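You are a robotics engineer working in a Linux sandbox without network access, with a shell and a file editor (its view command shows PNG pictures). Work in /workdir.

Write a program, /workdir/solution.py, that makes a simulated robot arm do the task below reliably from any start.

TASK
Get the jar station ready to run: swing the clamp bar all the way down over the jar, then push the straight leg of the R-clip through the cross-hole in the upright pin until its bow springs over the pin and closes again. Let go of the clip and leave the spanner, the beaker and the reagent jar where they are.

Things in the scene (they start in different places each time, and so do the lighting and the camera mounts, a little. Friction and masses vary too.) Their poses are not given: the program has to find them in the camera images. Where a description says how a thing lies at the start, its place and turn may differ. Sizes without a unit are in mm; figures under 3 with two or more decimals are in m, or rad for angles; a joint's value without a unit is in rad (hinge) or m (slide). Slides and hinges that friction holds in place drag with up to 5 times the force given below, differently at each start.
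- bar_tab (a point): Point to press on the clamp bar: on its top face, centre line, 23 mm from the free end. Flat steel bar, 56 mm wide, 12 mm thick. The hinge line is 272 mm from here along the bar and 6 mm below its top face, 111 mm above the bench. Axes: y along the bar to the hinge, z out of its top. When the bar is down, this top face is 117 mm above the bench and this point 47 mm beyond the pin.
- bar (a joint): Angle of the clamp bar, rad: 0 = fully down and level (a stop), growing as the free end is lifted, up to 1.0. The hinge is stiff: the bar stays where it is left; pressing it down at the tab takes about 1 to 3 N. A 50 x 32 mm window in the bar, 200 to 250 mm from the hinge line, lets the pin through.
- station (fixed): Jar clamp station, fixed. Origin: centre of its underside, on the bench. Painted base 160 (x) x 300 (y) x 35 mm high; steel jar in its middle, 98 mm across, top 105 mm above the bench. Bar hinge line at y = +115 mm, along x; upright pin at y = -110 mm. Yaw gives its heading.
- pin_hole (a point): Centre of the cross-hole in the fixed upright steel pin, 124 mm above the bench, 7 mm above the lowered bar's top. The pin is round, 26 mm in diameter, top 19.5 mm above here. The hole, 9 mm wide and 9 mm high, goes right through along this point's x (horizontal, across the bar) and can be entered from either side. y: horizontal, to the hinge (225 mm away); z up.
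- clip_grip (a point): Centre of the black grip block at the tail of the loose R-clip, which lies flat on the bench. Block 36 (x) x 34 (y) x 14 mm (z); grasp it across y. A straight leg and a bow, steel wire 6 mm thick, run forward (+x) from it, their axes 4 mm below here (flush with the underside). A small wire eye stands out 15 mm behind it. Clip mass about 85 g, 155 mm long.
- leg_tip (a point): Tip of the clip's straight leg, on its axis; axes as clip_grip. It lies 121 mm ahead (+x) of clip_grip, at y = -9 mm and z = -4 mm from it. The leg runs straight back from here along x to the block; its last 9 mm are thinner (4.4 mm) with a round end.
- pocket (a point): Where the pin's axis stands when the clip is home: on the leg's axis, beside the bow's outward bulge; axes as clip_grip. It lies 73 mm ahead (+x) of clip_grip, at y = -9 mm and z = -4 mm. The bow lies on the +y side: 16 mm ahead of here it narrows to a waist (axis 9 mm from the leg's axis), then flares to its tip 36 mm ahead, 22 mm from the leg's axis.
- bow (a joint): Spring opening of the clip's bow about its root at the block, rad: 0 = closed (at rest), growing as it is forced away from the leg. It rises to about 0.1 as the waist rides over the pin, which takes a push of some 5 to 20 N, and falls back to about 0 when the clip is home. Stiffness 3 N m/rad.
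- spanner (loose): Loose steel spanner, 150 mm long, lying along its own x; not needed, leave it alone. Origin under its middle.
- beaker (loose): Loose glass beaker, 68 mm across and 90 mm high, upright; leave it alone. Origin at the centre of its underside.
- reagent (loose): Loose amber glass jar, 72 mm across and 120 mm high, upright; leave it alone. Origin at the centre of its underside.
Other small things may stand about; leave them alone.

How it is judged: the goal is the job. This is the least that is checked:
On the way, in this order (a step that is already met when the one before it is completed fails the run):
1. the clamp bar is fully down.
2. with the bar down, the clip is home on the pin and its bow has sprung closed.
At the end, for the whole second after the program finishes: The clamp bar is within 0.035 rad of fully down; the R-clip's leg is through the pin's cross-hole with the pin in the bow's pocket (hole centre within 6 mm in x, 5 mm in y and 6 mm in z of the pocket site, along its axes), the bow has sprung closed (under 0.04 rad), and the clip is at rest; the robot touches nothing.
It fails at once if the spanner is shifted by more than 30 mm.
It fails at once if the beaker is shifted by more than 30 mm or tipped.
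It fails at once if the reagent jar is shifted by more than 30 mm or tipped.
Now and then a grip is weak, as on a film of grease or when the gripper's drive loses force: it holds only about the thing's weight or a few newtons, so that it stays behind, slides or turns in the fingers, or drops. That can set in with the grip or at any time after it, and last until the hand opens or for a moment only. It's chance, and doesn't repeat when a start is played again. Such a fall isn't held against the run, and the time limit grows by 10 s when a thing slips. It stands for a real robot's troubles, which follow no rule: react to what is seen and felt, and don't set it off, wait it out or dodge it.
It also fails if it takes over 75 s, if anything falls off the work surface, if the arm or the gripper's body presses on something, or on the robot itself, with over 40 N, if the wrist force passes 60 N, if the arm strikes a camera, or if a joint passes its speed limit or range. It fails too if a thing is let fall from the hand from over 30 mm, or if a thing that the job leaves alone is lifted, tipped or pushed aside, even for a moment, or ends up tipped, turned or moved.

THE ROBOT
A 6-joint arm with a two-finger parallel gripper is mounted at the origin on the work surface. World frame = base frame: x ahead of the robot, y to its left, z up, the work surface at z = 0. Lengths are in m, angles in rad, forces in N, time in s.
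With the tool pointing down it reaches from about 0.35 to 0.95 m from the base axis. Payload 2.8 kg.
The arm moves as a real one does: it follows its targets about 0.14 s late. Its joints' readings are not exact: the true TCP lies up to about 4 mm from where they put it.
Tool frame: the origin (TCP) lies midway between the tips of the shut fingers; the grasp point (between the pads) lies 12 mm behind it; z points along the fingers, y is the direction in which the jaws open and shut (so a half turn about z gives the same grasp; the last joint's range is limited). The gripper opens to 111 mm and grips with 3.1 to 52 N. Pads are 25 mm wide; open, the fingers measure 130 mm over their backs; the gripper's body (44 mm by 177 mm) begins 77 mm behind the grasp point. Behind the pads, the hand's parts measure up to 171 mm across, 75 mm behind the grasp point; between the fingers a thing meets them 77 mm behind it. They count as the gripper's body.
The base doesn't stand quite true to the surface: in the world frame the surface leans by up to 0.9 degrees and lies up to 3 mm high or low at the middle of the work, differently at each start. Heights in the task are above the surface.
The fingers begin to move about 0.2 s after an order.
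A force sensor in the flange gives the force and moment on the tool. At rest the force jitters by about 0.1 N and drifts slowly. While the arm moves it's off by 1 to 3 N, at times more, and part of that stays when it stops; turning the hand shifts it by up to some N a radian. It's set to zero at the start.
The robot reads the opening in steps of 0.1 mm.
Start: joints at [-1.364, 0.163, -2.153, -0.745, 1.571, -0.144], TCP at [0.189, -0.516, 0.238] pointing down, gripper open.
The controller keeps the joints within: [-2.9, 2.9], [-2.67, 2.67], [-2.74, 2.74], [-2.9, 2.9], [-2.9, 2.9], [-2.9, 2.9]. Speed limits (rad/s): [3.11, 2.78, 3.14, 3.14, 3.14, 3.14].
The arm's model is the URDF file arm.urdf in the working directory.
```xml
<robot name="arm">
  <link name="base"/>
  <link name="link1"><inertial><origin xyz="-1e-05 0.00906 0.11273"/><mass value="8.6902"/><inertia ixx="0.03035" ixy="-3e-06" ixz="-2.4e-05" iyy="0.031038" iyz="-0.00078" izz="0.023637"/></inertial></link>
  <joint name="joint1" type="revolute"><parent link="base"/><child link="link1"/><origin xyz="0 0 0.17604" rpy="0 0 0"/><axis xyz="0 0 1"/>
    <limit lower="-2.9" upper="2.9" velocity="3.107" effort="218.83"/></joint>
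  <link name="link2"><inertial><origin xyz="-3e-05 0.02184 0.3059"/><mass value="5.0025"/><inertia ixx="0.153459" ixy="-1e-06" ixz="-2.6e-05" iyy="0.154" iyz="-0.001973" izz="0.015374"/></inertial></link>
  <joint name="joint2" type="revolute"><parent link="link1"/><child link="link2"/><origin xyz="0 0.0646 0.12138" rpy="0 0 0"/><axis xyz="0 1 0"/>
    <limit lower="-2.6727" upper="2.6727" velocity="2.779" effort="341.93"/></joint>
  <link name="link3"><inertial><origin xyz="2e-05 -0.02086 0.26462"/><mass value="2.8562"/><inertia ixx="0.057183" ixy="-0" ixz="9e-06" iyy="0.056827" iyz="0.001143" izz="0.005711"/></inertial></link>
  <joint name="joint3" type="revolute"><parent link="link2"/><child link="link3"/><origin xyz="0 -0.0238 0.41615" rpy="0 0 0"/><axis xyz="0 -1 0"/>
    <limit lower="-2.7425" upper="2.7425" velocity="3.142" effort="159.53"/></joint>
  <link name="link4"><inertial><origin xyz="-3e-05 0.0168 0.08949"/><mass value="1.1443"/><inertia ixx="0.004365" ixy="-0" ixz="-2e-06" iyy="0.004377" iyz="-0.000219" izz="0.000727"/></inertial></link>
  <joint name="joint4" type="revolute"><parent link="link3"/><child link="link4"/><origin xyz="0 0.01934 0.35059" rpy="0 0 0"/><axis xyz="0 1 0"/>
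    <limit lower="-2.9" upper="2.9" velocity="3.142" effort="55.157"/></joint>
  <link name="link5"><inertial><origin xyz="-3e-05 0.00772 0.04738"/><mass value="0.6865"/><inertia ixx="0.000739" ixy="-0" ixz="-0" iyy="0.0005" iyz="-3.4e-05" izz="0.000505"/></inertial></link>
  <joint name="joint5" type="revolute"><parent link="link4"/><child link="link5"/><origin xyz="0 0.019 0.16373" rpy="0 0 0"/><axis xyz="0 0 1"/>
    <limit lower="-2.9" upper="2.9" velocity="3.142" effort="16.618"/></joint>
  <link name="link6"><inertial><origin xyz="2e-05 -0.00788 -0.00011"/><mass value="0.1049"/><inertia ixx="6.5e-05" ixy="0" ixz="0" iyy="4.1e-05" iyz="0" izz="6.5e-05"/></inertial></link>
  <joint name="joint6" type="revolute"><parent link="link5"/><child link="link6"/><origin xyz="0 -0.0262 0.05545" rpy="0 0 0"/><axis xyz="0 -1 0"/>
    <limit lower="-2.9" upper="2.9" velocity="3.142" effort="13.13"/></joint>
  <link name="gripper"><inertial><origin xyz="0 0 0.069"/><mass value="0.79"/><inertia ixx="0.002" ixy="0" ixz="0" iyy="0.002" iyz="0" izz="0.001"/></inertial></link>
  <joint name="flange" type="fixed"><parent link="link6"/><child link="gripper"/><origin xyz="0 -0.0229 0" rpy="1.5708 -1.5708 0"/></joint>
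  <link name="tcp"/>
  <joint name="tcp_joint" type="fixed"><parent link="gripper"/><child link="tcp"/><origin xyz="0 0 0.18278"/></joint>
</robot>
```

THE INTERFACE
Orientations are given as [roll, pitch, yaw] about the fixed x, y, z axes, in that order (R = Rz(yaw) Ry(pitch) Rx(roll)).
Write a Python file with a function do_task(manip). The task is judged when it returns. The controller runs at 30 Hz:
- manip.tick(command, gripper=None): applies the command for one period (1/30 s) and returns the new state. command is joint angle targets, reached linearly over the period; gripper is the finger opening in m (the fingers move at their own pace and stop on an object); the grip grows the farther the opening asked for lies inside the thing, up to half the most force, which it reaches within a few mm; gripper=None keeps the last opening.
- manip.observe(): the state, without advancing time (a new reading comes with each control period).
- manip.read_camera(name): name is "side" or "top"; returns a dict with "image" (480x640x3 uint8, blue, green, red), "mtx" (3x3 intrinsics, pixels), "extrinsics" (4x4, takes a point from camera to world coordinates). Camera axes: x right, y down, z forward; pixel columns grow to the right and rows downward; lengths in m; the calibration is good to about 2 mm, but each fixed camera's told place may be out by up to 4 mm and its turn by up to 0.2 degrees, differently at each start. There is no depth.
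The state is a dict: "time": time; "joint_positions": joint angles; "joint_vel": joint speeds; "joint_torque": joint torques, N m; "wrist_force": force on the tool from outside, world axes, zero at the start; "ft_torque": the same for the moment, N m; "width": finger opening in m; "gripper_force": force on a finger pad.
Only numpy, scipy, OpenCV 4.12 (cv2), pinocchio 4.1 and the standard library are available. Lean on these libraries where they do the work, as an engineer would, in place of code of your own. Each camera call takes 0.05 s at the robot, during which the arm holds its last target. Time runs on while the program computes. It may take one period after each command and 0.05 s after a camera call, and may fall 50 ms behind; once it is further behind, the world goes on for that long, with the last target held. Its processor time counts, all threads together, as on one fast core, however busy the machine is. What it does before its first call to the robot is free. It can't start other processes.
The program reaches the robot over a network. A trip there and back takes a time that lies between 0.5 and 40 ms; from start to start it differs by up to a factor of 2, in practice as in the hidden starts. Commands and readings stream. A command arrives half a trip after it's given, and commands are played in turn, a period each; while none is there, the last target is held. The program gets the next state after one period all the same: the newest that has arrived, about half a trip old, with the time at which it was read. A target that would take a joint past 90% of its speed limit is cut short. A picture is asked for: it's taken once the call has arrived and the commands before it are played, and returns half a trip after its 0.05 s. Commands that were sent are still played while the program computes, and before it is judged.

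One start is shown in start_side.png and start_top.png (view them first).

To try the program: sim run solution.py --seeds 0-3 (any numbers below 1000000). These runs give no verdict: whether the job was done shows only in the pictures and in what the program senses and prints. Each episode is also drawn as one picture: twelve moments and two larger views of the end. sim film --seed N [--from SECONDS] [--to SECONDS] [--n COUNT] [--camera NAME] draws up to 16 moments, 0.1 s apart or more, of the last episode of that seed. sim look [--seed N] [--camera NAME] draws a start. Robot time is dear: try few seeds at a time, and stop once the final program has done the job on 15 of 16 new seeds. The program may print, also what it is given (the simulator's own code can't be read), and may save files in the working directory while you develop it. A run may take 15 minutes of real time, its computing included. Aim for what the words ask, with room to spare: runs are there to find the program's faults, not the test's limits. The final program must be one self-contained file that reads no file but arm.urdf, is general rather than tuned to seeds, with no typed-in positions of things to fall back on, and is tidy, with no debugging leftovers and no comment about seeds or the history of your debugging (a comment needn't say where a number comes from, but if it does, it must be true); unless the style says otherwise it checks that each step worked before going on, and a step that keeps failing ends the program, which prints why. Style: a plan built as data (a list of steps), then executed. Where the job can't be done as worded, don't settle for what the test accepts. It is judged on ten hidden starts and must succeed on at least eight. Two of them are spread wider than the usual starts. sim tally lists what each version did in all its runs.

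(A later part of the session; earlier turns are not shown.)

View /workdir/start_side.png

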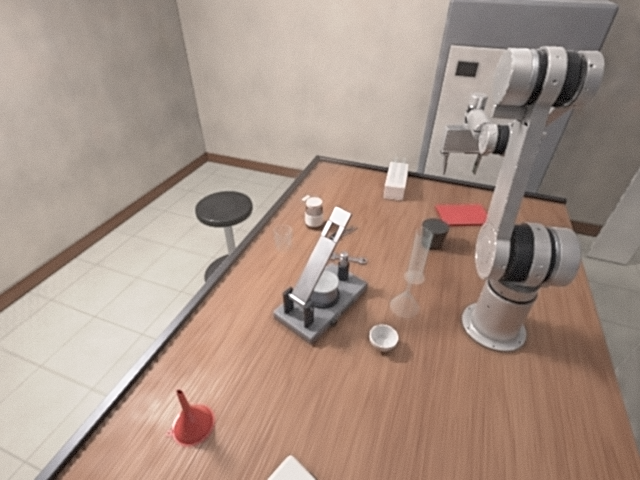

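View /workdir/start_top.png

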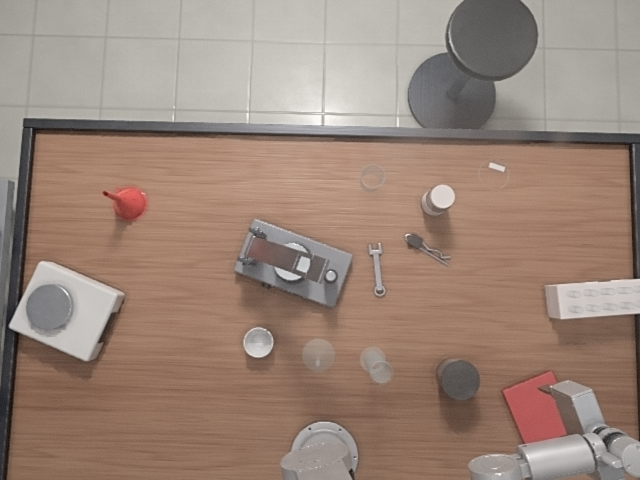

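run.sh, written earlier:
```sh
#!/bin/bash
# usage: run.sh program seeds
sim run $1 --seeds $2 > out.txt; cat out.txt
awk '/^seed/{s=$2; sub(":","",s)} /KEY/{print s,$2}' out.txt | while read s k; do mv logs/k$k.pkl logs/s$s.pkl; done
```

```bash
cd /workdir && sed -n 1,520p solution.py
```

```bash
cd /workdir && sed -n 520,1100p solution.py; cat tg.py ld.py wrap.py run.sh
```

```text
"""Swing the clamp bar down, then lock it with the R-clip.

The cameras give the station, the clip and the obstacles to within some mm. That is too coarse
for the cross-hole, so the pin is then located by touching it with the held clip's own leg.
"""
from collections import Counter, namedtuple
from contextlib import suppress

import cv2
import numpy as np
import pinocchio as pin
from scipy import ndimage, optimize, spatial

MM = 1e-3
PERIOD = 1 / 30
X, Y, Z = np.eye(3)

# Station, in its own frame.
BASE_HALF = np.array([80, 150]) * MM
BASE_TOP = 35 * MM
HINGE = np.array([0, 115, 111]) * MM
HOLE = np.array([0, -110, 124]) * MM
PIN_RADIUS = 13 * MM
PIN_ABOVE_HOLE = 19.5 * MM
BAR_HALF_WIDTH, BAR_HALF_THICK, BAR_LENGTH = 28 * MM, 6 * MM, 295 * MM
BAR_TOP = HINGE[2] + BAR_HALF_THICK
WINDOW = np.array([200, 250, 16]) * MM  # near and far end from the hinge, half width
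PRESS_RADIUS = 270 * MM

# Clip, in the frame of its grip block.
BLOCK_HALF = np.array([18, 17, 7]) * MM
LEG_TIP = np.array([121, -9, -4]) * MM
POCKET = np.array([73, -9, -4]) * MM
WIRE_RADIUS = 3 * MM
HOME_DEPTH = LEG_TIP[0] - POCKET[0]  # depth: how far the leg's tip is past the pin's axis
CARRIED_DEPTH = 9 * MM  # from this depth on the hole carries the clip; the bow is still clear of the pin
HANG_ANGLE = 0.11  # let go in the hole, the clip sags by the leg's play
OVERTURNED_PITCH = 0.08  # upside down on the bench, it rests on its block and its tips
WIRES = [np.array([(x, y, -4) for x, y in line]) * MM for line in (
    [(18, -9), (119, -9)],
    [(18, 9), (45, 1), (66, 9), (80, 9), (89, 0), (109, 13)],
    [(-18, -9), (-27, -7), (-31, 0), (-27, 7), (-18, 9)])]

# Upright vessels: radius at the rim, height, radius at the foot, and whether the top is open.
Vessel = namedtuple("Vessel", "radius height foot open")
BEAKER = Vessel(34 * MM, 90 * MM, 28 * MM, True)
REAGENT = Vessel(36 * MM, 120 * MM, 36 * MM, False)

# Robot.
JOINT_LIMITS = np.array([2.9, 2.67, 2.74, 2.9, 2.9, 2.9]) - 0.06
JOINT_SPEED = 1.8
PAD_HALF_WIDTH = 12.5 * MM
SENSOR_TO_TCP = 183 * MM
FORCE_NOISE, MOMENT_NOISE = 0.5, 0.06  # while creeping; the moment's includes friction at the contact
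TRAVEL_HEIGHT = 0.26  # even a dangling clip clears the jars
MAX_CROWDING = 1500  # more than this is a sure collision
GRIP_OPENING = 10 * MM
WEAK_GRIP = 13.0  # half the pad force of a sound grip
SEARCH_AREA = np.array([[0.16, -0.7], [0.92, 0.6]])  # the part of the bench within reach


class StepFailed(Exception):
    """A step's check did not pass."""


# ---------------------------------------------------------------- geometry

def pose(position=(0, 0, 0), **turns):
    """A 4x4 pose: a position, then turns about its own axes in the order given."""
    T = np.eye(4)
    T[:3, 3] = position
    for axis, angle in turns.items():
        T[:3, :3] = T[:3, :3] @ pin.utils.rotate(axis, float(angle))
    return T


def flat(p, z=0.0):
    """The level pose at x, y, yaw = p."""
    return pose((p[0], p[1], z), z=p[2])


def shifted(T, offset):
    """T moved by an offset in world axes."""
    return pose(offset) @ T


def at_height(T, z):
    return shifted(T, (z - T[2, 3]) * Z)


def apply(T, points):
    return np.asarray(points) @ T[:3, :3].T + T[:3, 3]


def inverse(T):
    return np.linalg.inv(T)


def along(line, step):
    """Evenly spaced points on a polyline."""
    line = np.asarray(line, float)
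    s = np.r_[0, np.cumsum(np.linalg.norm(np.diff(line, axis=0), axis=1))]
    t = np.linspace(0, s[-1], int(s[-1] / step) + 2)
    return np.column_stack([np.interp(t, s, c) for c in line.T])


def grid(half, cell):
    n = int(half / cell)
    return np.meshgrid(*[np.arange(-n, n + 1) * cell] * 2)


def bar_pose(angle):
    """The bar's frame, on the hinge line, in the station's frame."""
    return pose(HINGE, x=-angle)


# ---------------------------------------------------------------- vision

class View:
    """One camera's picture. The bench is wood, so things show by their lack of its tint."""

    def __init__(self, shots):
        image = np.mean([s["image"] for s in shots], axis=0, dtype=np.float32)
        self.eye = np.array(shots[0]["extrinsics"])[:3, 3]
        self.P = np.array(shots[0]["mtx"]) @ inverse(shots[0]["extrinsics"])[:3]
        self.light = (image[..., 0] + image[..., 1] + image[..., 2]) / 3
        self.red = image[..., 2] - image[..., 0]
        self.tint = self.red / (self.light + 3)
        self.plain = np.clip(1 - self.tint / 0.4, 0, 1)

    def greyness(self, size):
        """0 on wood and 1 on grey things narrower than size pixels, whatever the glare."""
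        tint = cv2.GaussianBlur(np.clip(self.tint, 0, 0.6), (0, 0), 1.5)
        wood = cv2.blur(cv2.morphologyEx(tint, cv2.MORPH_CLOSE, np.ones((size, size), np.uint8)), (5, 5))
        return np.clip((wood - self.tint) / np.maximum(wood, 0.2), 0, 1)

    def project(self, points):
        h = np.asarray(points) @ self.P[:, :3].T + self.P[:, 3]
        return h[..., :2] / h[..., 2:]

    def plan(self, layer, z, cell):
        """A layer resampled on the level plane z; columns run along world x, rows along y."""
        (x, y), size = SEARCH_AREA[0], (SEARCH_AREA[1] - SEARCH_AREA[0]) / cell
        to_world = np.array([[cell, 0, x], [0, cell, y], [0, 0, z], [0, 0, 1]])
        return cv2.warpPerspective(layer, self.P @ to_world, (int(size[0]), int(size[1])),
                                   flags=cv2.INTER_LINEAR | cv2.WARP_INVERSE_MAP)


def sample(layer, pixels):
    return ndimage.map_coordinates(layer, [pixels[..., 1], pixels[..., 0]], order=1, mode="nearest")


def correlation(seen, shape):
    return np.corrcoef(seen, shape)[0, 1] if seen.std() > 0 else 0.0


def refine(cost, p, steps):
    """The negated cost and the parameters at the minimum next to p."""
    simplex = p + np.vstack([np.zeros(len(p)), np.diag(steps)])
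    fit = optimize.minimize(cost, p, method="Nelder-Mead", options=dict(initial_simplex=simplex, xatol=5e-4, fatol=1e-3))
    return -fit.fun, fit.x


def matches(plan, cell, template, yaws, count):
    """The best distinct x, y, yaw of a square template on a plan."""
    half = template.shape[0] // 2
    plan = cv2.copyMakeBorder(plan, half, half, half, half, cv2.BORDER_CONSTANT)
    turned = [cv2.warpAffine(template.astype(np.float32), cv2.getRotationMatrix2D((half, half), -np.degrees(yaw), 1),
                             template.shape) for yaw in yaws]
    scores = np.array([cv2.matchTemplate(plan, t, cv2.TM_CCORR) for t in turned])
    found = []
    for _ in range(count):
        k, row, col = np.unravel_index(scores.argmax(), scores.shape)
        found.append(np.array([*(SEARCH_AREA[0] + np.array([col, row]) * cell), yaws[k]]))
        scores[np.cos(yaws - yaws[k]) > 0.8, max(row - 10, 0):row + 11, max(col - 10, 0):col + 11] = -np.inf
    return found


def base_outline(view, station):
    """Points on the base's silhouette and their outward normals, in the station's frame."""
    eye = apply(inverse(station), view.eye)
    points, normals = [], []
    for axis in (0, 1):
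        t = np.arange(12 * MM - BASE_HALF[1 - axis], BASE_HALF[1 - axis] - 11 * MM, 4 * MM)
        for sign in (-1, 1):
            p = np.zeros((len(t), 3))
            p[:, axis], p[:, 1 - axis] = sign * BASE_HALF[axis], t
            p[:, 2] = 0 if sign * eye[axis] > BASE_HALF[axis] else BASE_TOP
            points.append(p)
            normals.append(np.tile(sign * np.eye(3)[axis], (len(t), 1)))
    return np.vstack(points), np.vstack(normals)


def fit_base(view, p):
    """Refine the base's x, y, yaw on its edges; also gives the share of the outline that fits."""
    s = np.arange(-20, 20, 0.25) * MM
    for _ in range(3):
        points, normals = base_outline(view, flat(p))
        profiles = sample(view.red, view.project(apply(flat(p), points[:, None] + s[:, None] * normals[:, None])))
        rise = ndimage.gaussian_filter1d(profiles, 6, axis=1, order=1)
        edge = apply(flat(p), points + s[rise.argmax(axis=1), None] * normals)
        fit = optimize.least_squares(lambda v: np.sum((apply(inverse(flat(v)), edge) - points) * normals, axis=1) / MM,
                                     p, loss="cauchy", f_scale=0.7, x_scale=[MM, MM, 0.01])
        p = fit.x
    return p, np.mean(np.abs(fit.fun) < 2)


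def fit_bar(views, station):
    """The edge contrast and the angle at which the bar's outline best fits the pictures."""
    width, (near, far, half) = BAR_HALF_WIDTH, WINDOW
    lines = [((s * w, -a), (s * w, -b)) for s in (-1, 1) for w, a, b in ((width, 20 * MM, BAR_LENGTH), (half, near, far))]
    lines += [((-w, -y), (w, -y)) for w, y in ((half, near), (half, far), (width, BAR_LENGTH))]
    edges = [along([(*a, BAR_HALF_THICK), (*b, BAR_HALF_THICK)], 5 * MM) for a, b in lines]
    points, tangents = np.vstack(edges), np.vstack([np.gradient(e, axis=0) for e in edges])
    angles = np.arange(-0.02, 1.06, 0.01)
    frames = [station @ bar_pose(a) for a in angles]
    total = 0
    for view in views:
        pixels = view.project([apply(T, points) for T in frames])
        normal = (view.project([apply(T, points + tangents) for T in frames]) - pixels)[..., ::-1] * [1, -1]
        normal /= np.linalg.norm(normal, axis=-1, keepdims=True)
        layers = (np.log(view.light + 10), view.plain)
        scores = []
        for shift in np.reshape(grid(1.5, 1.5), (2, -1)).T:  # allows for the calibration error
            step = sum(np.abs(sample(l, pixels + shift + normal) - sample(l, pixels + shift - normal)) for l in layers)
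            scores.append(np.minimum(step, 0.5).mean(axis=1))
        total = total + np.max(scores, axis=0)
    return total.max(), angles[total.argmax()]


def find_station(top, side):
    """The station's pose and the bar's angle."""
    cell = 8 * MM
    x, y = grid(0.2, cell)
    outside = np.maximum(np.abs(x) - BASE_HALF[0], np.abs(y) - BASE_HALF[1])
    inner, rim = outside < 0, (outside > 5 * MM) & (outside < 30 * MM)
    plan = top.plan(cv2.blur(top.plain, (3, 3)), BASE_TOP, cell)
    guesses = matches(plan, cell, inner / inner.sum() - rim / rim.sum(), np.radians(np.arange(0, 180, 4)), 2)
    p, support = max((fit_base(top, guess) for guess in guesses), key=lambda fit: fit[1])
    if support < 0.5:
        raise StepFailed("the station is not to be seen")
    headings = [flat(p + [0, 0, turn]) for turn in (0, np.pi)]
    (_, angle), station = max(((fit_bar((top, side), T), T) for T in headings), key=lambda fit: fit[0])
    return station, angle


def clip_distance(x, y):
    """Signed distance to the clip's outline, in its plane."""
    wire = spatial.cKDTree(np.vstack([along(w[:, :2], MM) for w in WIRES]))
    return np.minimum(wire.query(np.stack([x, y], -1))[0] - WIRE_RADIUS,
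                      np.maximum(np.abs(x) - BLOCK_HALF[0], np.abs(y) - BLOCK_HALF[1]))


def wire_points(start):
    """Points on the leg and the bow, from a distance ahead of the block's centre."""
    points = np.vstack([along(w, 4 * MM) for w in WIRES])
    return points[points[:, 0] > start]


def find_clip(top):
    """The pose of the clip lying on the bench, either way up."""
    grey, middle = top.greyness(19), 45 * MM

    def silhouette(cell, border, up):
        x, y = grid(0.1, cell)
        distance = clip_distance(x + middle, up * y)
        shape = ndimage.gaussian_filter(np.clip(0.5 - distance / cell, 0, 1), 2.5 * MM / cell)
        return x, y, shape, distance < border

    cell = 4 * MM
    _, _, shape, near = silhouette(cell, 14 * MM, 1)
    template = (shape - shape[near].mean()) * near
    guesses = matches(top.plan(grey, 5 * MM, cell), cell, template + template[::-1],
                      np.radians(np.arange(0, 360, 8)), 30)
    fits = []
    for up in (1, -1):
        x, y, shape, near = silhouette(2 * MM, 10 * MM, up)
        points = np.column_stack([x[near], y[near], np.where(np.abs(x[near] + middle) < 22 * MM, 8 * MM, 3 * MM)])

        def cost(p):
            return -correlation(sample(grey, top.project(apply(flat(p), points))), shape[near])

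        fits += [(*refine(cost, p, [2 * MM, 2 * MM, 0.03]), up) for p in sorted(guesses, key=cost)[:3]]
    score, p, up = max(fits, key=lambda fit: fit[0])
    if score < 0.76:
        raise StepFailed("the clip is not to be seen lying on the bench")
    clip = flat(p, BLOCK_HALF[2]) @ pose(-middle * X)
    return clip if up > 0 else clip @ pose(1.5 * MM * Z, y=OVERTURNED_PITCH, x=np.pi)


def clip_droops(view, references, clip):
    """Whether the wires of the held clip show hanging down rather than where they should be."""
    def detail(v):
        layers = np.dstack([np.log(v.light + 15), 1.5 * v.tint])
        return cv2.GaussianBlur(layers, (0, 0), 0.7) - cv2.blur(layers, (13, 13))

    now = detail(view)
    new = np.minimum(np.min([np.linalg.norm(now - detail(r), axis=2) for r in references], axis=0) / 0.25, 1)
    wires = wire_points(45 * MM)
    pitches = np.radians(np.arange(-10, 111, 10))
    frames = [clip @ pose(y=np.sign(clip[2, 2]) * pitch) for pitch in pitches]
    pixels = view.project([apply(T, wires) for T in frames])
    heading = view.project([apply(T, wires + 10 * MM * X) for T in frames]) - pixels
    across = 8 * heading[..., ::-1] * [1, -1] / np.linalg.norm(heading, axis=-1, keepdims=True)
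    scores = []
    for shift in np.reshape(grid(3, 1.5), (2, -1)).T:  # allows for the calibration error
        on, left, right = (sample(new, pixels + shift + side * across) for side in (0, -1, 1))
        scores.append(np.mean(on - np.maximum(left, right), axis=1))
    scores = np.max(scores, axis=0)
    return scores[pitches > 0.4].max() > max(scores[pitches < 0.1].max(), 0.05) + 0.1


def hanging(entry, depth, yaw=0.0):
    """The pose of a clip let go in the hole; entry is at the hole's centre, with the clip's axes."""
    return entry @ pose(y=-np.sign(entry[2, 2]) * HANG_ANGLE, z=yaw) @ pose(depth * X - LEG_TIP)


def depth_on_pin(top, entry):
    """The depth of a clip hanging in the hole, from its dark block and bright wires; None if it is not there."""
    outline = np.array([[[np.roll([sign * (BLOCK_HALF[axis] + offset), t], axis) for t in np.linspace(-12, 12, 7) * MM]
                         for axis in (0, 1) for sign in (-1, 1)] for offset in (-4.5 * MM, 4.5 * MM)])
    outline = np.insert(outline, 2, BLOCK_HALF[2] * np.sign(entry[2, 2]), axis=-1)
    options = [(depth, yaw) for depth in np.arange(0, 66) * MM for yaw in np.arange(-0.16, 0.17, 0.02)]
    frames = [hanging(entry, *option) for option in options]
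    light, pixels = np.log(top.light + 10), top.project([apply(T, outline) for T in frames])
    step = sum(np.maximum(np.diff(sample(layer, pixels), axis=1), 0) for layer in (light, top.tint))
    ridge = sample(light - cv2.GaussianBlur(light, (0, 0), 2.5),
                   top.project([apply(T, wire_points(24 * MM)) for T in frames]))
    scores = np.minimum(step, 0.4).mean(axis=(1, 2, 3)) + np.clip(ridge, -0.15, 0.15).mean(axis=1)
    return options[scores.argmax()][0] if scores.max() > 0.25 else None


def find_vessel(top, grey, vessel, plausible):
    """The x, y of a vessel, from its silhouette in the top view; None if nothing plausible fits."""
    cell = 4 * MM
    x, y = grid(0.07, cell)
    distance = np.hypot(x, y) - vessel.radius
    inner, rim = (distance < 2 * MM) & (distance > -14 * MM), (distance > 8 * MM) & (distance < 20 * MM)
    plan = top.plan(np.minimum(grey, 0.3) if vessel.open else grey, vessel.height / 2, cell)
    guesses = [p[:2] for p in matches(plan, cell, inner / inner.sum() - rim / rim.sum(), np.zeros(1), 40)]
    patch = np.dstack([x, y])[distance < 26 * MM]
    scales = (top.eye[2] - vessel.height / 2) / (top.eye[2] - np.linspace(0, vessel.height, 4)[:, None])
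    radii = np.linspace(vessel.foot, vessel.radius, 4)[:, None] * scales

    def cost(p):
        outside = np.linalg.norm(patch - ((p - top.eye[:2]) * (scales - 1))[:, None], axis=2) - radii
        shape = np.clip(0.5 - outside.min(axis=0) / (8 * MM), 0, 1)
        if vessel.open:  # the bench shows through the mouth
            shape -= 0.8 * np.clip(0.5 - outside.max(axis=0) / (10 * MM), 0, 1)
        return -correlation(sample(grey, top.project(np.insert(p + patch, 2, vessel.height / 2, axis=1))), shape)

    fits = [refine(cost, p, [4 * MM, 4 * MM]) for p in sorted(filter(plausible, guesses), key=cost)[:5]]
    score, p = max(fits, key=lambda fit: fit[0], default=(0, None))
    return p if score > 0.7 else None


def hull_heights(top, side, cell, levels):
    """A height map of whatever shows against the bench in both views."""
    masks = []
    for view, faintest in ((top, 0.27), (side, 0.2)):
        tint = cv2.GaussianBlur(view.tint, (0, 0), 1)
        thing = ((view.greyness(61) > faintest) | (tint < 0.12) | (tint > 0.7)).astype(np.uint8)
        thing = cv2.morphologyEx(thing, cv2.MORPH_OPEN, np.ones((2, 2), np.uint8))
        masks.append(cv2.morphologyEx(thing, cv2.MORPH_CLOSE, np.ones((7, 7), np.uint8)))
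    solid = np.array([top.plan(masks[0], z, cell) & side.plan(masks[1], z, cell) for z in levels]) > 0
    standing = solid & (np.cumsum(solid, axis=0) > 0.7 * np.arange(1, len(levels) + 1)[:, None, None])
    height = np.max(standing * levels[:, None, None], axis=0)
    # Slim things are tools lying flat, whatever stands behind them in the side view.
    footprint = top.plan(masks[0], 0, cell) > 0
    disc = cv2.getStructuringElement(cv2.MORPH_ELLIPSE, (9, 9))
    wide = ndimage.binary_dilation(ndimage.binary_opening(ndimage.binary_fill_holes(footprint), disc), iterations=2)
    return np.maximum(wide * height, footprint * levels[1])


def find_obstacles(top, side, station):
    """Points filling what stands on the bench: models of the vessels and the closed station, the hull elsewhere."""
    cell, levels = 6 * MM, np.arange(0, 0.23, 0.01)
    height = hull_heights(top, side, cell, levels)
    xy = SEARCH_AREA[0] + np.dstack(np.indices(height.shape)[::-1]) * cell
    grey, bench_light = top.greyness(61), np.median(top.plan(top.light, 0, cell))

    def glassy(p):
        return sample(grey, top.project([(*p, BEAKER.height / 2)]))[0] < 0.45

    def white_capped(p):
        cap = top.project([(*p, REAGENT.height)])
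        tall = height[np.linalg.norm(xy - p, axis=2) < 15 * MM].max(initial=0) > 0.9 * REAGENT.height
        return tall and sample(grey, cap)[0] > 0.8 and sample(top.light, cap)[0] > 1.2 * bench_light

    modelled = np.zeros(height.shape, bool)
    for vessel, plausible in ((REAGENT, white_capped), (BEAKER, glassy)):
        p = find_vessel(top, grey, vessel, plausible)
        if p is not None:
            behind = p + (p - top.eye[:2]) * vessel.height / (top.eye[2] - vessel.height)
            for centre in (p, behind):  # the hull takes the bench hidden by the vessel to be part of it
                height[(np.linalg.norm(xy - centre, axis=2) < vessel.radius + 14 * MM) & ~modelled] = 0
            inside = np.linalg.norm(xy - p, axis=2) < vessel.radius + 4 * MM
            height[inside] = vessel.height
            modelled |= inside

    x, y, _ = apply(inverse(station), np.dstack([xy, height])).transpose(2, 0, 1)
    beyond_base = np.maximum(np.abs(x) - BASE_HALF[0], np.abs(y) - BASE_HALF[1])
    height[(beyond_base < 35 * MM) & ~modelled] = 0
    height[beyond_base < 0] = BASE_TOP + 5 * MM
    height[(np.abs(x) < BAR_HALF_WIDTH) & (y < HINGE[1]) & (y > HINGE[1] - BAR_LENGTH)] = BAR_TOP + 5 * MM
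    height[np.hypot(x, y) < 50 * MM] = BAR_TOP + 5 * MM  # jar
    height[(np.abs(x) < 50 * MM) & (np.abs(y - HINGE[1]) < 20 * MM)] = BAR_TOP + 15 * MM  # hinge posts
    height[np.hypot(x, y - HOLE[1]) < PIN_RADIUS] = HOLE[2] + PIN_ABOVE_HOLE
    k, rows, cols = np.nonzero(levels[1:, None, None] <= height + 1e-6)
    return np.column_stack([xy[rows, cols], levels[1:][k]])


# ---------------------------------------------------------------- arm

class Kinematics:
    def __init__(self):
        self.model = pin.buildModelFromUrdf("arm.urdf")
        self.data = self.model.createData()
        self.tcp = self.model.getFrameId("tcp")

    def forward(self, q):
        pin.framesForwardKinematics(self.model, self.data, np.asarray(q, float))
        return self.data.oMf[self.tcp].homogeneous.copy()

    def follow(self, T, q):
        """The joints next to q that put the tool at T, or None."""
        for _ in range(40):
            error = pin.log6(pin.SE3(inverse(self.forward(q)) @ T)).vector
            if np.abs(error).max() < 1e-6:
                return q
            J = pin.computeFrameJacobian(self.model, self.data, q, self.tcp, pin.LOCAL)
            step = np.linalg.solve(J.T @ J + 1e-6 * np.eye(6), J.T @ error)
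            q = q + step / max(1, np.abs(step).max() / 0.4)
        return None

    def solve(self, T):
        """The elbow-up joints within the limits that put the tool at T, or None."""
        heading = np.arctan2(T[1, 3], T[0, 3])
        q = np.array([heading, 0.3, -1.9, np.pi / 2 - 2.2, np.pi / 2, 0])
        turn = self.forward(q)[:3, :3].T @ T[:3, 1]
        q[5] = np.arctan2(-turn[0], turn[1])
        q = self.follow(T, q)
        if q is None:
            return None
        q[5] = (q[5] + np.pi) % (2 * np.pi) - np.pi
        return q if np.all(np.abs(q) < JOINT_LIMITS) and q[2] < -0.3 else None

    def gaps(self, q, opening, obstacles):
        """The distances in mm from nearby obstacle points to the hand, the wrist and the forearm."""
        tool = self.forward(q)
        forearm, wrist = self.data.oMi[3].homogeneous, self.data.oMi[4].homogeneous
        points = obstacles[np.linalg.norm(obstacles - (tool + wrist)[:3, 3] / 2, axis=1) < 0.3]

        def box(frame, centre, half):
            return np.linalg.norm(np.maximum(np.abs(apply(inverse(frame), points) / MM - centre) - half, 0), axis=1)

        x, y, z = apply(inverse(wrist), points).T / MM
        drum = np.hypot(np.maximum(np.hypot(x, z) - 52, 0), np.maximum(np.abs(y + 42) - 82, 0))  # joint 4's housing
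        return np.min([box(tool, (0, 0, -15), (13, opening / 2 / MM + 10, 15)),  # fingertips
                       box(tool, (0, 0, -58), (15, opening / 2 / MM + 22, 30)),  # finger roots
                       box(tool, (0, 0, -135), (23, 89, 48)),  # gripper body
                       box(wrist, (0, 19, 150), (33, 33, 105)),  # wrist tube
                       box(forearm, (0, -17, 200), (48, 17, 150)),
                       drum], axis=0)

    def crowding(self, tool, opening, obstacles):
        """A cost that grows as the arm nears obstacles or the ends of its reach."""
        q = self.solve(tool)
        if q is None:
            return np.inf
        nearness = np.maximum(1 - self.gaps(q, opening, obstacles) / 25, 0)
        reach = np.hypot(*self.data.oMi[4].translation[:2])
        strain = max(0.2 - reach, reach - 0.66, 0) / 0.02
        return 3 * np.sum(nearness ** 3) + 60 * nearness.max(initial=0) ** 5 + strain ** 2


def smooth(t):
    return t ** 3 * (10 - 15 * t + 6 * t * t)


class Arm:
    """Streams joint targets and keeps the latest readings."""

    def __init__(self, manip):
        self.manip = manip
        self.kin = Kinematics()
        self.state = manip.observe()
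        self.q = self.start = np.array(self.state["joint_positions"])
        self.holding = False  # while set, a loss of pad force interrupts whatever the arm is doing
        self.weak_ticks = 0

    target = property(lambda self: self.kin.forward(self.q))
    tool = property(lambda self: self.kin.forward(self.state["joint_positions"]))
    force = property(lambda self: np.array(self.state["wrist_force"]))
    width = property(lambda self: self.state["width"])

    def tick(self, q, gripper=None):
        self.q = q
        self.state = self.manip.tick(q, gripper)
        self.weak_ticks = self.weak_ticks + 1 if self.holding and self.state["gripper_force"] < WEAK_GRIP else 0
        if self.weak_ticks == 3:
            self.holding = False
            raise StepFailed("the grip on the clip has gone weak")

    def step_to(self, T):
        q = self.kin.follow(T, self.q)
        if q is None or np.any(np.abs(q) > JOINT_LIMITS + 0.04):
            raise StepFailed("the path leaves the arm's reach")
        self.tick(q)

    def wait(self, seconds, gripper=None):
        for _ in range(max(1, round(seconds / PERIOD))):
            self.tick(self.q, gripper)

    def stop(self):
        """Give up what is left of the way to the target."""
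        self.tick(np.array(self.state["joint_positions"]))

    def open(self, opening):
        self.holding = False
```

```text
        self.holding = False
        self.wait(0.6, opening)

    def look(self, name):
        return View([self.manip.read_camera(name) for _ in range(2)])

    def turn_joints(self, goal, seconds=None):
        start = self.q
        travel = np.max(np.abs(goal - start) * [1.4, 1.4, 1.4, 1, 1, 0.85])
        ticks = round((seconds or max(1.9 * travel / JOINT_SPEED, np.sqrt(travel), 0.2)) / PERIOD)
        for i in range(1, ticks + 1):
            step = start + smooth(i / ticks) * (goal - start) - self.q
            try:
                self.tick(self.q + step)
            except StepFailed:  # brake gently, so as not to fling the clip
                for share in np.linspace(1, 0, min(10, ticks - i)):
                    self.tick(self.q + share * step)
                raise

    def rise(self, height=TRAVEL_HEIGHT):
        if self.target[2, 3] < height - MM:
            self.move(at_height(self.target, height), limit=45)

    def travel(self, T, load=np.zeros(3)):
        """Rise and swing over to above T, keeping the tool and a point it carries at travel height."""
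        height = max(TRAVEL_HEIGHT, T[2, 3])
        for _ in range(2):
            start, goal = self.kin.follow(at_height(self.target, height), self.q), self.kin.solve(at_height(T, height))
            if start is None or goal is None:
                raise StepFailed("the pose is out of reach")
            path = [self.kin.forward(q) for q in np.linspace(start, goal, 12)]
            sag = TRAVEL_HEIGHT - 0.02 - min(apply(P, [load, np.zeros(3)])[:, 2].min() for P in path)
            if sag <= 0:
                break
            height += sag
        self.rise(self.kin.forward(start)[2, 3])
        self.turn_joints(goal)

    def descend(self, T):
        """Come straight down to just above something hard. Fast moves overshoot, so the last bit is slow."""
        self.move(shifted(T, 18 * MM * Z))
        self.move(T, speed=0.04)
        self.arrive(1.5 * MM)

    def trace(self, path, seconds, limit=25):
        """Follow path(0..1), backing off if the force changes by more than the limit; gives the changes."""
        ticks, rest, passed, loads = max(2, int(seconds / PERIOD)), self.force, [], []
        for i in range(1, ticks + 1):
            self.step_to(path(smooth(i / ticks)))
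            passed.append(self.q)
            loads.append(self.force - rest)
            if np.linalg.norm(loads[-1]) > limit:
                for q in passed[:-12:-1]:
                    self.tick(q)
                raise StepFailed("something is in the way")
        return np.array(loads)

    def move(self, T, speed=0.25, limit=25):
        """A straight move at the given mean speed."""
        start = self.target
        offset, turn = (T - start)[:3, 3], pin.log3(T[:3, :3] @ start[:3, :3].T)
        length = np.linalg.norm(offset) + 0.2 * np.linalg.norm(turn)

        def path(s):
            P = shifted(start, s * offset)
            P[:3, :3] = pin.exp3(s * turn) @ start[:3, :3]
            return P

        self.trace(path, max(length / speed, 2.2 * np.sqrt(length), 0.2), limit)

    def arrive(self, tolerance=2 * MM, timeout=1.0):
        """Wait for the arm to catch up with its target."""
        for _ in range(int(timeout / PERIOD)):
            if np.linalg.norm((self.tool - self.target)[:3, 3]) < tolerance:
                break
            self.tick(self.q)

    def preload(self, T, direction):
        """Reach T with every joint already turning the way it must to go on along the direction.

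        The joints stick for a while when they reverse, which would bend a slow straight move.
        """
        goal = self.kin.follow(T, self.q)
        onward = np.sign(self.kin.follow(shifted(T, 0.02 * direction), goal) - goal)
        back = self.kin.follow(shifted(T, -5 * MM * direction), goal) - onward * 0.005
        self.turn_joints(back, 0.35)
        self.wait(0.2)
        self.turn_joints(goal, 0.2)
        self.arrive(0.7 * MM, 1.5)

    def gauge(self, direction, point):
        """A function giving the force that opposes the direction at a point of the tool, and its noise.

        The sensor's moment is far steadier than its force, so the two are weighted accordingly.
        """
        lever = np.cross(self.tool[:3, :3] @ (point + SENSOR_TO_TCP * Z), direction)
        weights = np.r_[direction / FORCE_NOISE ** 2, lever / MOMENT_NOISE ** 2]
        variance = 1 / (weights @ np.r_[direction, lever])
        return lambda: -variance * weights @ np.r_[self.force, self.state["ft_torque"]], np.sqrt(variance)

    def touch(self, direction, distance, speed, point=np.zeros(3), threshold=0.0):
        """Creep until a point of the tool meets something, then unload; gives the tool's pose as they part.

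        Parting is measured, not meeting, because the contact may shift a held thing in the fingers.
        """
        read, noise = self.gauge(direction, point)
        threshold = max(threshold, 4 * noise)
        start, depths, loads = self.target, [], []

        def creep(depth):
            self.step_to(shifted(start, depth * direction))
            depths.append((self.tool - start)[:3, 3] @ direction)
            loads.append(read())

        for depth in np.arange(0, distance, speed * PERIOD):
            creep(depth)
            rest = np.median(loads[:max(len(loads) - 8, 3)])
            if loads[-1] - rest > 2 * threshold or min(loads[-2:]) - rest > threshold:
                break
        else:
            raise StepFailed("nothing was felt where expected")
        felt, turning = depths[-1], len(depths)
        for i in range(int(1.5 / PERIOD)):
            creep(felt - 5 * MM)
            if i > 5 and (loads[-1] - rest < 0.4 * threshold or depths[-1] < felt - 3 * MM):
                break
        deepest = turning + np.argmax(depths[turning:])
        return shifted(start, kink(np.array(depths[deepest:]), np.array(loads[deepest:]) - rest) * direction)


def kink(depths, loads):
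    """The depth from which the load grows in proportion."""
    onsets = depths.max() - np.arange(0.1 * MM, np.ptp(depths) + 0.5 * MM, 0.1 * MM)
    ramps = np.maximum(depths - onsets[:, None], 0)
    return onsets[np.argmax(ramps @ loads / np.linalg.norm(ramps, axis=1))]


# ---------------------------------------------------------------- the job

def lay_offset(forward, angle):
    """Where the block is, from its place on the bench, when the clip stands on its tip at an angle."""
    return LEG_TIP[0] * ((1 - np.cos(angle)) * forward + np.sin(angle) * Z) + 10 * MM * Z


class Job:
    """What is known of the scene, and the actions the plan is made of."""

    def __init__(self, manip):
        self.arm = Arm(manip)
        self.kin = self.arm.kin
        self.top = self.side = None  # the latest pictures with the arm out of the way
        self.backdrop = None  # a side picture of the closed station
        self.station = self.bar_angle = self.obstacles = None
        self.level = 0.0  # the bench's height under the station, as the arm reckons it
        self.pick = self.opening = None  # the tool's pose and opening for taking the clip
        self.grasp = None  # the same pose at the height the bench was felt
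        self.hold = None  # the tool's pose in the held clip's frame
        self.entry = None  # the hole's centre with the seated clip's axes, as the camera sees it
        self.hole = None  # the same as the arm reckons it, refined by touch
        self.depth = None  # of a clip left hanging in the hole

    # -- the bar

    def survey(self):
        self.top, self.side = self.arm.look("top"), self.arm.look("side")
        self.station, self.bar_angle = find_station(self.top, self.side)
        self.obstacles = find_obstacles(self.top, self.side, self.station)

    def lower_bar(self):
        arm, first, last = self.arm, self.bar_angle + 0.13, 0.045

        def on_tab(angle, turn):
            tab = apply(bar_pose(angle), (0, -PRESS_RADIUS, BAR_HALF_THICK))
            return self.station @ pose(tab, x=np.pi, z=turn)

        def wrist_turn(turn):
            q = self.kin.solve(on_tab(first, turn))
            return np.inf if q is None else abs(q[5])

        turn = min((0, np.pi), key=wrist_turn)
        above = shifted(on_tab(first, turn), 0.04 * Z)
        arm.wait(PERIOD, gripper=0.0)
        arm.travel(above)
        arm.move(on_tab(first, turn))
        loads = arm.trace(lambda s: on_tab(first + s * (last - first), turn), 1 + 1.4 * first, limit=35)
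        drag = max(np.median(loads[len(loads) // 2:, 2]), 0)
        self.level = arm.touch(-Z, 28 * MM, 0.006, threshold=drag + 5)[2, 3] - BAR_TOP
        if self.level > 11 * MM:
            raise StepFailed("the bar stopped short of level")

    # -- taking the clip

    def plan_grasp(self):
        """Find the clip; choose the hand's lean and the side of the hole that leave the most room."""
        clip = find_clip(self.top)
        local = apply(inverse(clip), self.obstacles)
        own = np.linalg.norm(local, axis=1) < 0.15
        own[own] = (clip_distance(*local[own, :2].T) < 14 * MM) & (self.obstacles[own, 2] < 15 * MM)
        self.obstacles = self.obstacles[~own]
        upright = pose((*clip[:2, 3], 0), z=np.arctan2(clip[1, 0], clip[0, 0]))
        best = (np.inf,)
        for lean in np.radians(sorted(range(-48, 49, 8), key=abs)):
            for turn in (0, np.pi):
                awkward = (lean / 0.2) ** 2
                if awkward >= best[0]:
                    continue
                fingertips = (-15 * MM * np.sin(lean), 0, 1.5 * MM + PAD_HALF_WIDTH * abs(np.sin(lean)))
                pick = upright @ pose(fingertips, y=lean, x=np.pi, z=turn)
                hold = inverse(clip) @ pick
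                taking, opening = min((self.kin.crowding(pick, mm * MM, self.obstacles) + tight, mm * MM)
                                      for mm, tight in ((80, 0), (70, 1), (62, 6)))
                for side in (0, np.pi):
                    entry = self.station @ pose(HOLE, z=side, x=0 if clip[2, 2] > 0 else np.pi)
                    placing = max(self.kin.crowding(entry @ pose(tip - LEG_TIP) @ hold, 40 * MM, self.obstacles)
                                  for tip in np.array([(55, 0, 0), (-50, 10, 0), (26, 45, 0)]) * MM)
                    cost = awkward + taking + placing + 0.3 * (entry[:3, 0] @ entry[:3, 3] > 0)
                    if cost < best[0]:
                        best = (cost, pick, opening, hold, entry)
        if best[0] > MAX_CROWDING:
            raise StepFailed("the clip is out of reach, or the arm would run into something")
        _, self.pick, self.opening, self.hold, self.entry = best
        self.hole = shifted(self.entry, self.level * Z)

    def reach_clip(self):
        """Lower the open fingers around the block until they feel the bench."""
        arm = self.arm
        arm.rise(0.17)
        arm.wait(PERIOD, gripper=self.opening)
        arm.travel(self.pick)
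        self.backdrop = arm.look("side")
        arm.descend(shifted(self.pick, (self.level + 6 * MM) * Z))
        self.grasp = shifted(arm.touch(-Z, 20 * MM, 0.0055, threshold=2.5), 1.5 * MM * Z)
        arm.step_to(self.grasp)

    def grip(self):
        arm = self.arm
        arm.wait(0.3, gripper=GRIP_OPENING)
        arm.stop()  # a joint breaking free now would force the gripped block onto what it rests on
        for _ in range(20):
            before = arm.width
            arm.wait(2 * PERIOD)
            if before - arm.width < 0.15 * MM:
                break
        self.check_held()

    def lift(self):
        """Lift only a little at first, so that a clip that slips has not far to go."""
        self.arm.move(shifted(self.grasp, 25 * MM * Z), limit=45)
        self.arm.wait(0.1)
        self.check_held()

    def check_held(self):
        if abs(self.arm.width - 2 * BLOCK_HALF[1]) > 2 * MM:
            raise StepFailed(f"the clip's block is not in the fingers (opening {self.arm.width / MM:.1f} mm)")
        if self.arm.state["gripper_force"] < WEAK_GRIP:
            raise StepFailed("the grip on the clip is weak")
        self.arm.holding = True

    # -- finding the hole

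    def tip_at(self, depth, aside, above):
        """The tool's pose for a place of the leg's tip, in mm from the hole's centre; aside is to the bow's side."""
        tip = np.array([depth, aside, above * np.sign(self.hole[2, 2])]) * MM
        return self.hole @ pose(tip - LEG_TIP) @ self.hold

    def on_leg(self, back):
        """The point of the leg so many mm back from its tip, in the tool's frame."""
        return apply(inverse(self.hold), LEG_TIP - back * MM * X)

    def feel(self, direction, expected, doubt, speed, back, threshold=0.0):
        """Touch the pin with the leg and correct the hole's place by how far that was from expected."""
        self.arm.arrive()
        gap = (expected - self.arm.target)[:3, 3] @ direction
        contact = self.arm.touch(direction, gap + doubt + 4 * MM, speed, self.on_leg(back), threshold)
        self.check_held()
        error = (contact - expected)[:3, 3] @ direction
        if abs(error) > doubt:
            raise StepFailed(f"the pin was felt {abs(error) / MM:.0f} mm from where it should be")
        self.hole = shifted(self.hole, error * direction)
        return error

    def carry(self):
        arm = self.arm
        arm.travel(self.tip_at(24, -6, 0), self.on_leg(0))
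        arm.arrive(3 * MM)
        self.check_held()
        if clip_droops(arm.look("side"), (self.side, self.backdrop), arm.tool @ inverse(self.hold)):
            raise StepFailed("the clip has turned in the fingers")

    def feel_top(self):
        """This touch comes first and is firm, since it also settles a block that sits askew between the pads."""
        self.arm.move(self.tip_at(24, -6, 55), limit=12)
        self.arm.move(self.tip_at(24, -6, 33), speed=0.05, limit=10)
        resting = self.tip_at(24, -6, (PIN_ABOVE_HOLE + WIRE_RADIUS) / MM)
        droop = -self.feel(-Z, resting, 14 * MM, 0.009, 24, threshold=2.2)
        # The bar's stop already gave the pin's height, so the difference is the clip's pitch in the fingers.
        pivot = LEG_TIP - 24 * MM * X
        pitch = np.sign(self.hole[2, 2]) * droop / pivot[0]
        self.hold = pose(pivot) @ inverse(pose(pivot, y=pitch)) @ self.hold

    def feel_side(self):
        self.arm.move(self.tip_at(24, -6, 31), limit=12)
        self.arm.move(self.tip_at(26, 40, 31), limit=12)
        self.arm.move(self.tip_at(26, 40, 10), limit=12)
        self.feel(-self.hole[:3, 1], self.tip_at(26, (PIN_RADIUS + WIRE_RADIUS) / MM, 10), 21 * MM, 0.014, 26)

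    def feel_front(self):
        self.arm.move(self.tip_at(26, 22, 10), limit=12)
        self.arm.move(self.tip_at(-36, 22, 11), limit=12)
        self.arm.move(self.tip_at(-36, 0, 11), limit=12)
        self.feel(self.hole[:3, 0], self.tip_at(-PIN_RADIUS / MM, 0, 11), 21 * MM, 0.015, 0)

    # -- seating the clip

    def insert(self):
        """Thread the leg and push the clip home. It is only left there if the leg is felt to be in the hole."""
        arm, start = self.arm, -PIN_RADIUS - 4 * MM
        try:
            arm.preload(self.tip_at(start / MM, 0, 0), self.hole[:3, 0])
            if self.push(start) < 1.5:  # no bow was felt, so see whether the hole's wall is there
                arm.touch(self.hole[:3, 1], 7 * MM, 0.01, self.on_leg(40))
        except StepFailed:
            arm.holding = False
            arm.move(self.tip_at(-35, 0, 0), speed=0.05)
            raise

    def push(self, start):
        """Move the clip from a depth to home; gives the greatest load felt."""
        arm = self.arm
        gauges = [arm.gauge(self.hole[:3, axis], self.on_leg(20))[0] for axis in (0, 1)]
        readings = []
        for _ in range(4):
            arm.wait(PERIOD)
            readings.append([read() for read in gauges])
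        rest, loads = np.mean(readings, axis=0), []
        for depth in np.linspace(start, HOME_DEPTH, int(abs(HOME_DEPTH - start) / (0.016 * PERIOD)) + 2):
            arm.holding = depth < CARRIED_DEPTH  # further in, a grip that fails only ends the push
            arm.step_to(self.tip_at(depth / MM, 0, 0))
            loads.append([read() for read in gauges] - rest)
            ahead, aside = loads[-1]
            if arm.holding and (ahead > 7 or abs(aside) > 9 or np.median(loads[-16:], axis=0)[0] > 3):
                raise StepFailed("the leg missed the hole")
            if not arm.holding and (abs(ahead) > 28 or arm.state["gripper_force"] < WEAK_GRIP):
                arm.stop()
                return np.inf
        arm.wait(0.3)
        return np.abs(ndimage.median_filter(loads, (5, 1))).max()

    def release(self):
        self.arm.open(60 * MM)
        if self.arm.width < 45 * MM:
            raise StepFailed("the fingers did not open")

    def find_on_pin(self):
        self.stand_back()
        self.depth = depth_on_pin(self.top, self.entry)
        if self.depth is None:
            raise StepFailed("its block does not show there")

    def check_home(self):
        """Within this range the bow's spring keeps the pin in its pocket."""
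        if abs(self.depth - HOME_DEPTH) > 8.5 * MM:
            raise StepFailed(f"it is {abs(self.depth - HOME_DEPTH) / MM:.0f} mm from there")

    # -- recovering

    def stand_back(self):
        """Take the hand out of the cameras' way and look afresh."""
        arm = self.arm
        arm.rise()
        away = self.kin.follow(at_height(self.kin.forward(arm.start), TRAVEL_HEIGHT + 0.03), arm.start)
        arm.turn_joints(np.r_[away[:5], arm.q[5]])
        arm.wait(0.15)
        self.top, self.side = arm.look("top"), arm.look("side")

    def let_go(self):
        self.arm.open(self.opening)
        self.stand_back()

    def put_back(self):
        """Let go of a clip that has hardly left the bench, and bring the fingers down around it again."""
        self.arm.holding = False
        self.arm.move(shifted(self.grasp, 6 * MM * Z), speed=0.04)
        self.arm.open(self.opening)
        self.grasp = shifted(self.arm.touch(-Z, 14 * MM, 0.0055, threshold=2.5), 1.5 * MM * Z)
        self.arm.step_to(self.grasp)

    def go_up(self):
        self.arm.rise()

    def free_place(self):
        """The roomiest pose on the bench for laying the clip down, about as the hand now points it."""
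        clip = self.arm.target @ inverse(self.hold)
        heading = np.arctan2(clip[1, 0], clip[0, 0]) - np.arctan2(clip[1, 3], clip[0, 3])
        swept = [(x, 0, 0) for x in np.arange(-0.04, 0.17, 0.02)] + [(0, y, 0) for y in (-0.04, 0.04)]
        swept += [lay_offset(X, angle) + LEG_TIP[0] * X for angle in np.linspace(0, np.pi / 2, 6)]
        places = [pose(z=azimuth) @ pose((radius, 0, self.level + BLOCK_HALF[2]), z=heading + turn)
                  for azimuth in np.arange(-0.75, 0.2, 0.06) for radius in np.arange(0.46, 0.75, 0.04)
                  for turn in (0, -0.6, 0.6, -1.2, 1.2)]
        room = spatial.cKDTree(self.obstacles).query([apply(T, swept) for T in places])[0].min(axis=1)
        options = []
        for i in np.argsort(-room)[:20]:
            place = places[i] @ pose(x=0 if self.entry[2, 2] > 0 else np.pi)
            ends = [shifted(place @ self.hold, lay_offset(place[:3, 0], angle)) for angle in (0, np.pi / 2)]
            options.append((sum(self.kin.crowding(T, 0.07, self.obstacles) for T in ends) - room[i] / 0.01, place))
        cost, place = min(options, key=lambda option: option[0])
        if cost > MAX_CROWDING:
            raise StepFailed("there is no free place for the clip")
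        return place

    def lay_down(self):
        """Lay the clip flat on the bench, however it hangs, by swinging its block down about its tip."""
        arm = self.arm
        arm.holding = False
        arm.rise()
        if arm.width > GRIP_OPENING + 2 * MM and arm.state["gripper_force"] > 0.1:
            place = self.free_place()

            def on_arc(angle):
                return shifted(place @ self.hold, lay_offset(place[:3, 0], angle))

            arm.travel(on_arc(np.pi / 2), self.on_leg(0))
            arm.move(on_arc(np.pi / 2))
            with suppress(StepFailed):  # stopped early, the clip is on the bench all the same
                arm.trace(lambda s: on_arc((1 - s) * np.pi / 2), 2.0)
        self.let_go()

    def push_again(self):
        """Take a new grip on the clip where it hangs in the hole, level it and push."""
        arm, depth = self.arm, self.depth
        grasp = hanging(self.hole, depth) @ self.hold
        arm.wait(PERIOD, gripper=75 * MM)
        arm.travel(grasp)
        arm.descend(grasp)
        with suppress(StepFailed):  # the hole carries the clip, and the next look tells how far it got
            self.grip()
            arm.move(self.tip_at(depth / MM, 0, 0), speed=0.05)
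            arm.arrive(MM)
            self.push(depth)


# A step that fails is followed by its next untried recovery: an action, and the step to resume at.
Step = namedtuple("Step", "name action recoveries")
LOOK_AGAIN = (Job.stand_back, "survey the bench")
FIND_AGAIN = (Job.stand_back, "plan the grasp")
REACH_AGAIN = (Job.let_go, "plan the grasp")
GRIP_AGAIN = (Job.put_back, "grip the clip")
FEEL_AGAIN = (Job.go_up, "carry the clip to the pin")
START_AGAIN = (Job.lay_down, "plan the grasp")
PUSH_AGAIN = (Job.push_again, "let go")

PLAN = [
    Step("survey the bench", Job.survey, [LOOK_AGAIN]),
    Step("lower the bar", Job.lower_bar, [LOOK_AGAIN] * 2),
    Step("plan the grasp", Job.plan_grasp, [FIND_AGAIN] * 2),
    Step("reach the clip", Job.reach_clip, [REACH_AGAIN] * 2),
    Step("grip the clip", Job.grip, [REACH_AGAIN] * 3),
    Step("lift the clip", Job.lift, [GRIP_AGAIN] * 3),
    Step("carry the clip to the pin", Job.carry, [START_AGAIN] * 3),
    Step("feel the pin's top", Job.feel_top, [START_AGAIN] * 2),
    Step("feel the pin's side", Job.feel_side, [START_AGAIN] * 2),
    Step("feel the pin's front", Job.feel_front, [START_AGAIN] * 2),
    Step("push the clip home", Job.insert, [FEEL_AGAIN, START_AGAIN, FEEL_AGAIN]),
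    Step("let go", Job.release, [(Job.release, "let go")]),
    Step("see the clip on the pin", Job.find_on_pin, [FIND_AGAIN] * 2),
    Step("confirm that the clip is home", Job.check_home, [PUSH_AGAIN] * 3),
]


def do_task(manip):
    job, failures, index = Job(manip), Counter(), 0
    while index < len(PLAN):
        step = PLAN[index]
        try:
            step.action(job)
            index += 1
        except StepFailed as why:
            print(f"{job.arm.state['time']:.1f} s: could not {step.name}: {why}")
            if failures[step.name] == len(step.recoveries):
                print("Giving up: there is nothing left to try for this step.")
                return
            recover, resume = step.recoveries[failures[step.name]]
            failures[step.name] += 1
            index = [s.name for s in PLAN].index(resume)
            try:
                recover(job)
            except StepFailed as why:
                print(f"Giving up: the recovery failed too: {why}")
                return
    print(f"Done: the bar is down and the clip is home (seen {abs(job.depth - HOME_DEPTH) / MM:.0f} mm from it).")
from ld import *
import solution,time
class M:
    def observe(s): return pickle.load(open('data/s0.pkl','rb'))['s']
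fv=find_vessel; out=[]
def w(*a):
    p=fv(*a); out.append(None if p is None else p.round(2)); return p
solution.find_vessel=w
def who(j,T,o):
    q=j.kin.solve(T); g=j.kin.gaps(q,o,j.obstacles); P=j.obstacles[np.linalg.norm(j.obstacles-(T+j.kin.data.oMi[4].homogeneous)[:3,3]/2,axis=1)<.3]; return ('%.0f'%g.min())+(str(P[g.argmin()].round(2)) if g.min()<16 else '') if len(g) else '-'
ims=[]
for s in range(34):
    j=Job(M()); j.top,j.side=views(s); t=time.process_time(); j.station,_=find_station(j.top,j.side); j.obstacles=find_obstacles(j.top,j.side,j.station); t1=time.process_time(); j.plan_grasp()
    print(s,*out[-2:],'lean %.0f open %.0f far %d up %d'%(np.degrees(np.arctan2(-j.hold[0,2],-j.hold[2,2])),j.opening/MM,j.entry[0,0]<0,j.entry[2,2]>0),who(j,j.pick,j.opening),[who(j,j.tip_at(*x),.04) for x in ((48,0,0),(-36,22,11),(26,40,10))],'%.2f %.2f'%(t1-t,time.process_time()-t1))
    H=np.zeros((128,190),np.uint8); O=j.obstacles; r,c=np.round((.92-O[:,0])/.006).astype(int),np.round((.5-O[:,1])/.006).astype(int); k=(r>=0)&(r<128)&(c>=0)&(c<190); np.maximum.at(H,(r[k],c[k]),(O[k,2]*1100+20).clip(0,255).astype(np.uint8))
    im=cv2.applyColorMap(cv2.resize(H,(316,213),interpolation=0),cv2.COLORMAP_TURBO); cv2.circle(im,(int((.5-j.pick[1,3])/.0036),int((.92-j.pick[0,3])/.0036)),4,(255,255,255)); cv2.putText(im,str(s),(3,30),0,.6,(255,255,255)); ims.append(im)
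ims+=[ims[0]*0]*2
cv2.imwrite('pics/z.png',np.vstack([np.hstack(ims[i:i+6]) for i in range(0,36,6)]))
from pl import load
for s in (12,25,27,31,23):
    _,_,p=load(s); T=[x[2] for x in p if x[0]=='top']; print(s,depth_on_pin(View(T[2:4]),p[-1][2]['entry']))
import pickle,glob,os
from solution import *
def views(s):
    if os.path.exists(f'data/s{s}.pkl'):
        d=pickle.load(open(f'data/s{s}.pkl','rb')); return View(d['top'][:2]),View(d['side'][:2])
    pics=pickle.load(open(f'logs/s{s}.pkl','rb'))[2]
    return View([p[2] for p in pics if p[0]=='top'][:2]),View([p[2] for p in pics if p[0]=='side'][:2])


import pickle as _pk, os as _os
_inner = do_task
class _M:
    def __init__(s, m): s.m=m; s.log=[]; s.notes=[]; s.pics=[]; s.job=None; s.step=''; s.t0=0; s.g=None; s.fault=None
    def tick(s, q, gripper=None):
        if gripper is not None: s.g=gripper
        if s.fault: gripper=s.fault(s)
        st=s.m.tick(q, gripper); s.log.append((np.array(q), gripper, st)); return st
    def observe(s): return s.m.observe()
    def read_camera(s, n):
        r=s.m.read_camera(n); s.pics.append((n,len(s.log),r)); return r
def _w(name,f):
    def g(job,*a):
        m=job.arm.manip; m.job=job; m.step=name; m.t0=len(m.log); m.notes.append((len(m.log),name)); r=f(job,*a)
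        if name=='plan_grasp': print('  lean %.0f open %.0f far %d up %d level %.1f'%(np.degrees(np.arctan2(-job.hold[0,2],-job.hold[2,2]*np.sign(job.entry[2,2]))),job.opening/MM,job.entry[0,0]<0,job.entry[2,2]>0,job.level/MM),job.pick[:2,3].round(3))
        return r
    return g
PLAN=[Step(s.name,_w(s.action.__name__,s.action),[(_w(r.__name__,r),t) for r,t in s.recoveries]) for s in PLAN]
_feel=Job.feel
def _f(j,*a,**k):
    e=_feel(j,*a,**k); print('  %s %.1f'%(j.arm.manip.step,e/MM),end=''); return e
Job.feel=_f
def do_task(manip):
    m=_M(manip); m.fault=globals().get('FAULT')
    try: _inner(m)
    finally:
        key='%d'%int(abs(m.pics[0][2]['extrinsics'][0,3])*1e7); j=m.job
        m.pics.append(('info',0,{k:getattr(j,k) for k in ('station','hole','entry','hold','pick','depth')}))
        _pk.dump((m.log,m.notes,m.pics), open('/workdir/logs/k%s.pkl'%key,'wb')); print('KEY',key)
#!/bin/bash
# usage: run.sh program seeds
sim run $1 --seeds $2 > out.txt; cat out.txt
awk '/^seed/{s=$2; sub(":","",s)} /KEY/{print s,$2}' out.txt | while read s k; do mv logs/k$k.pkl logs/s$s.pkl; done
```

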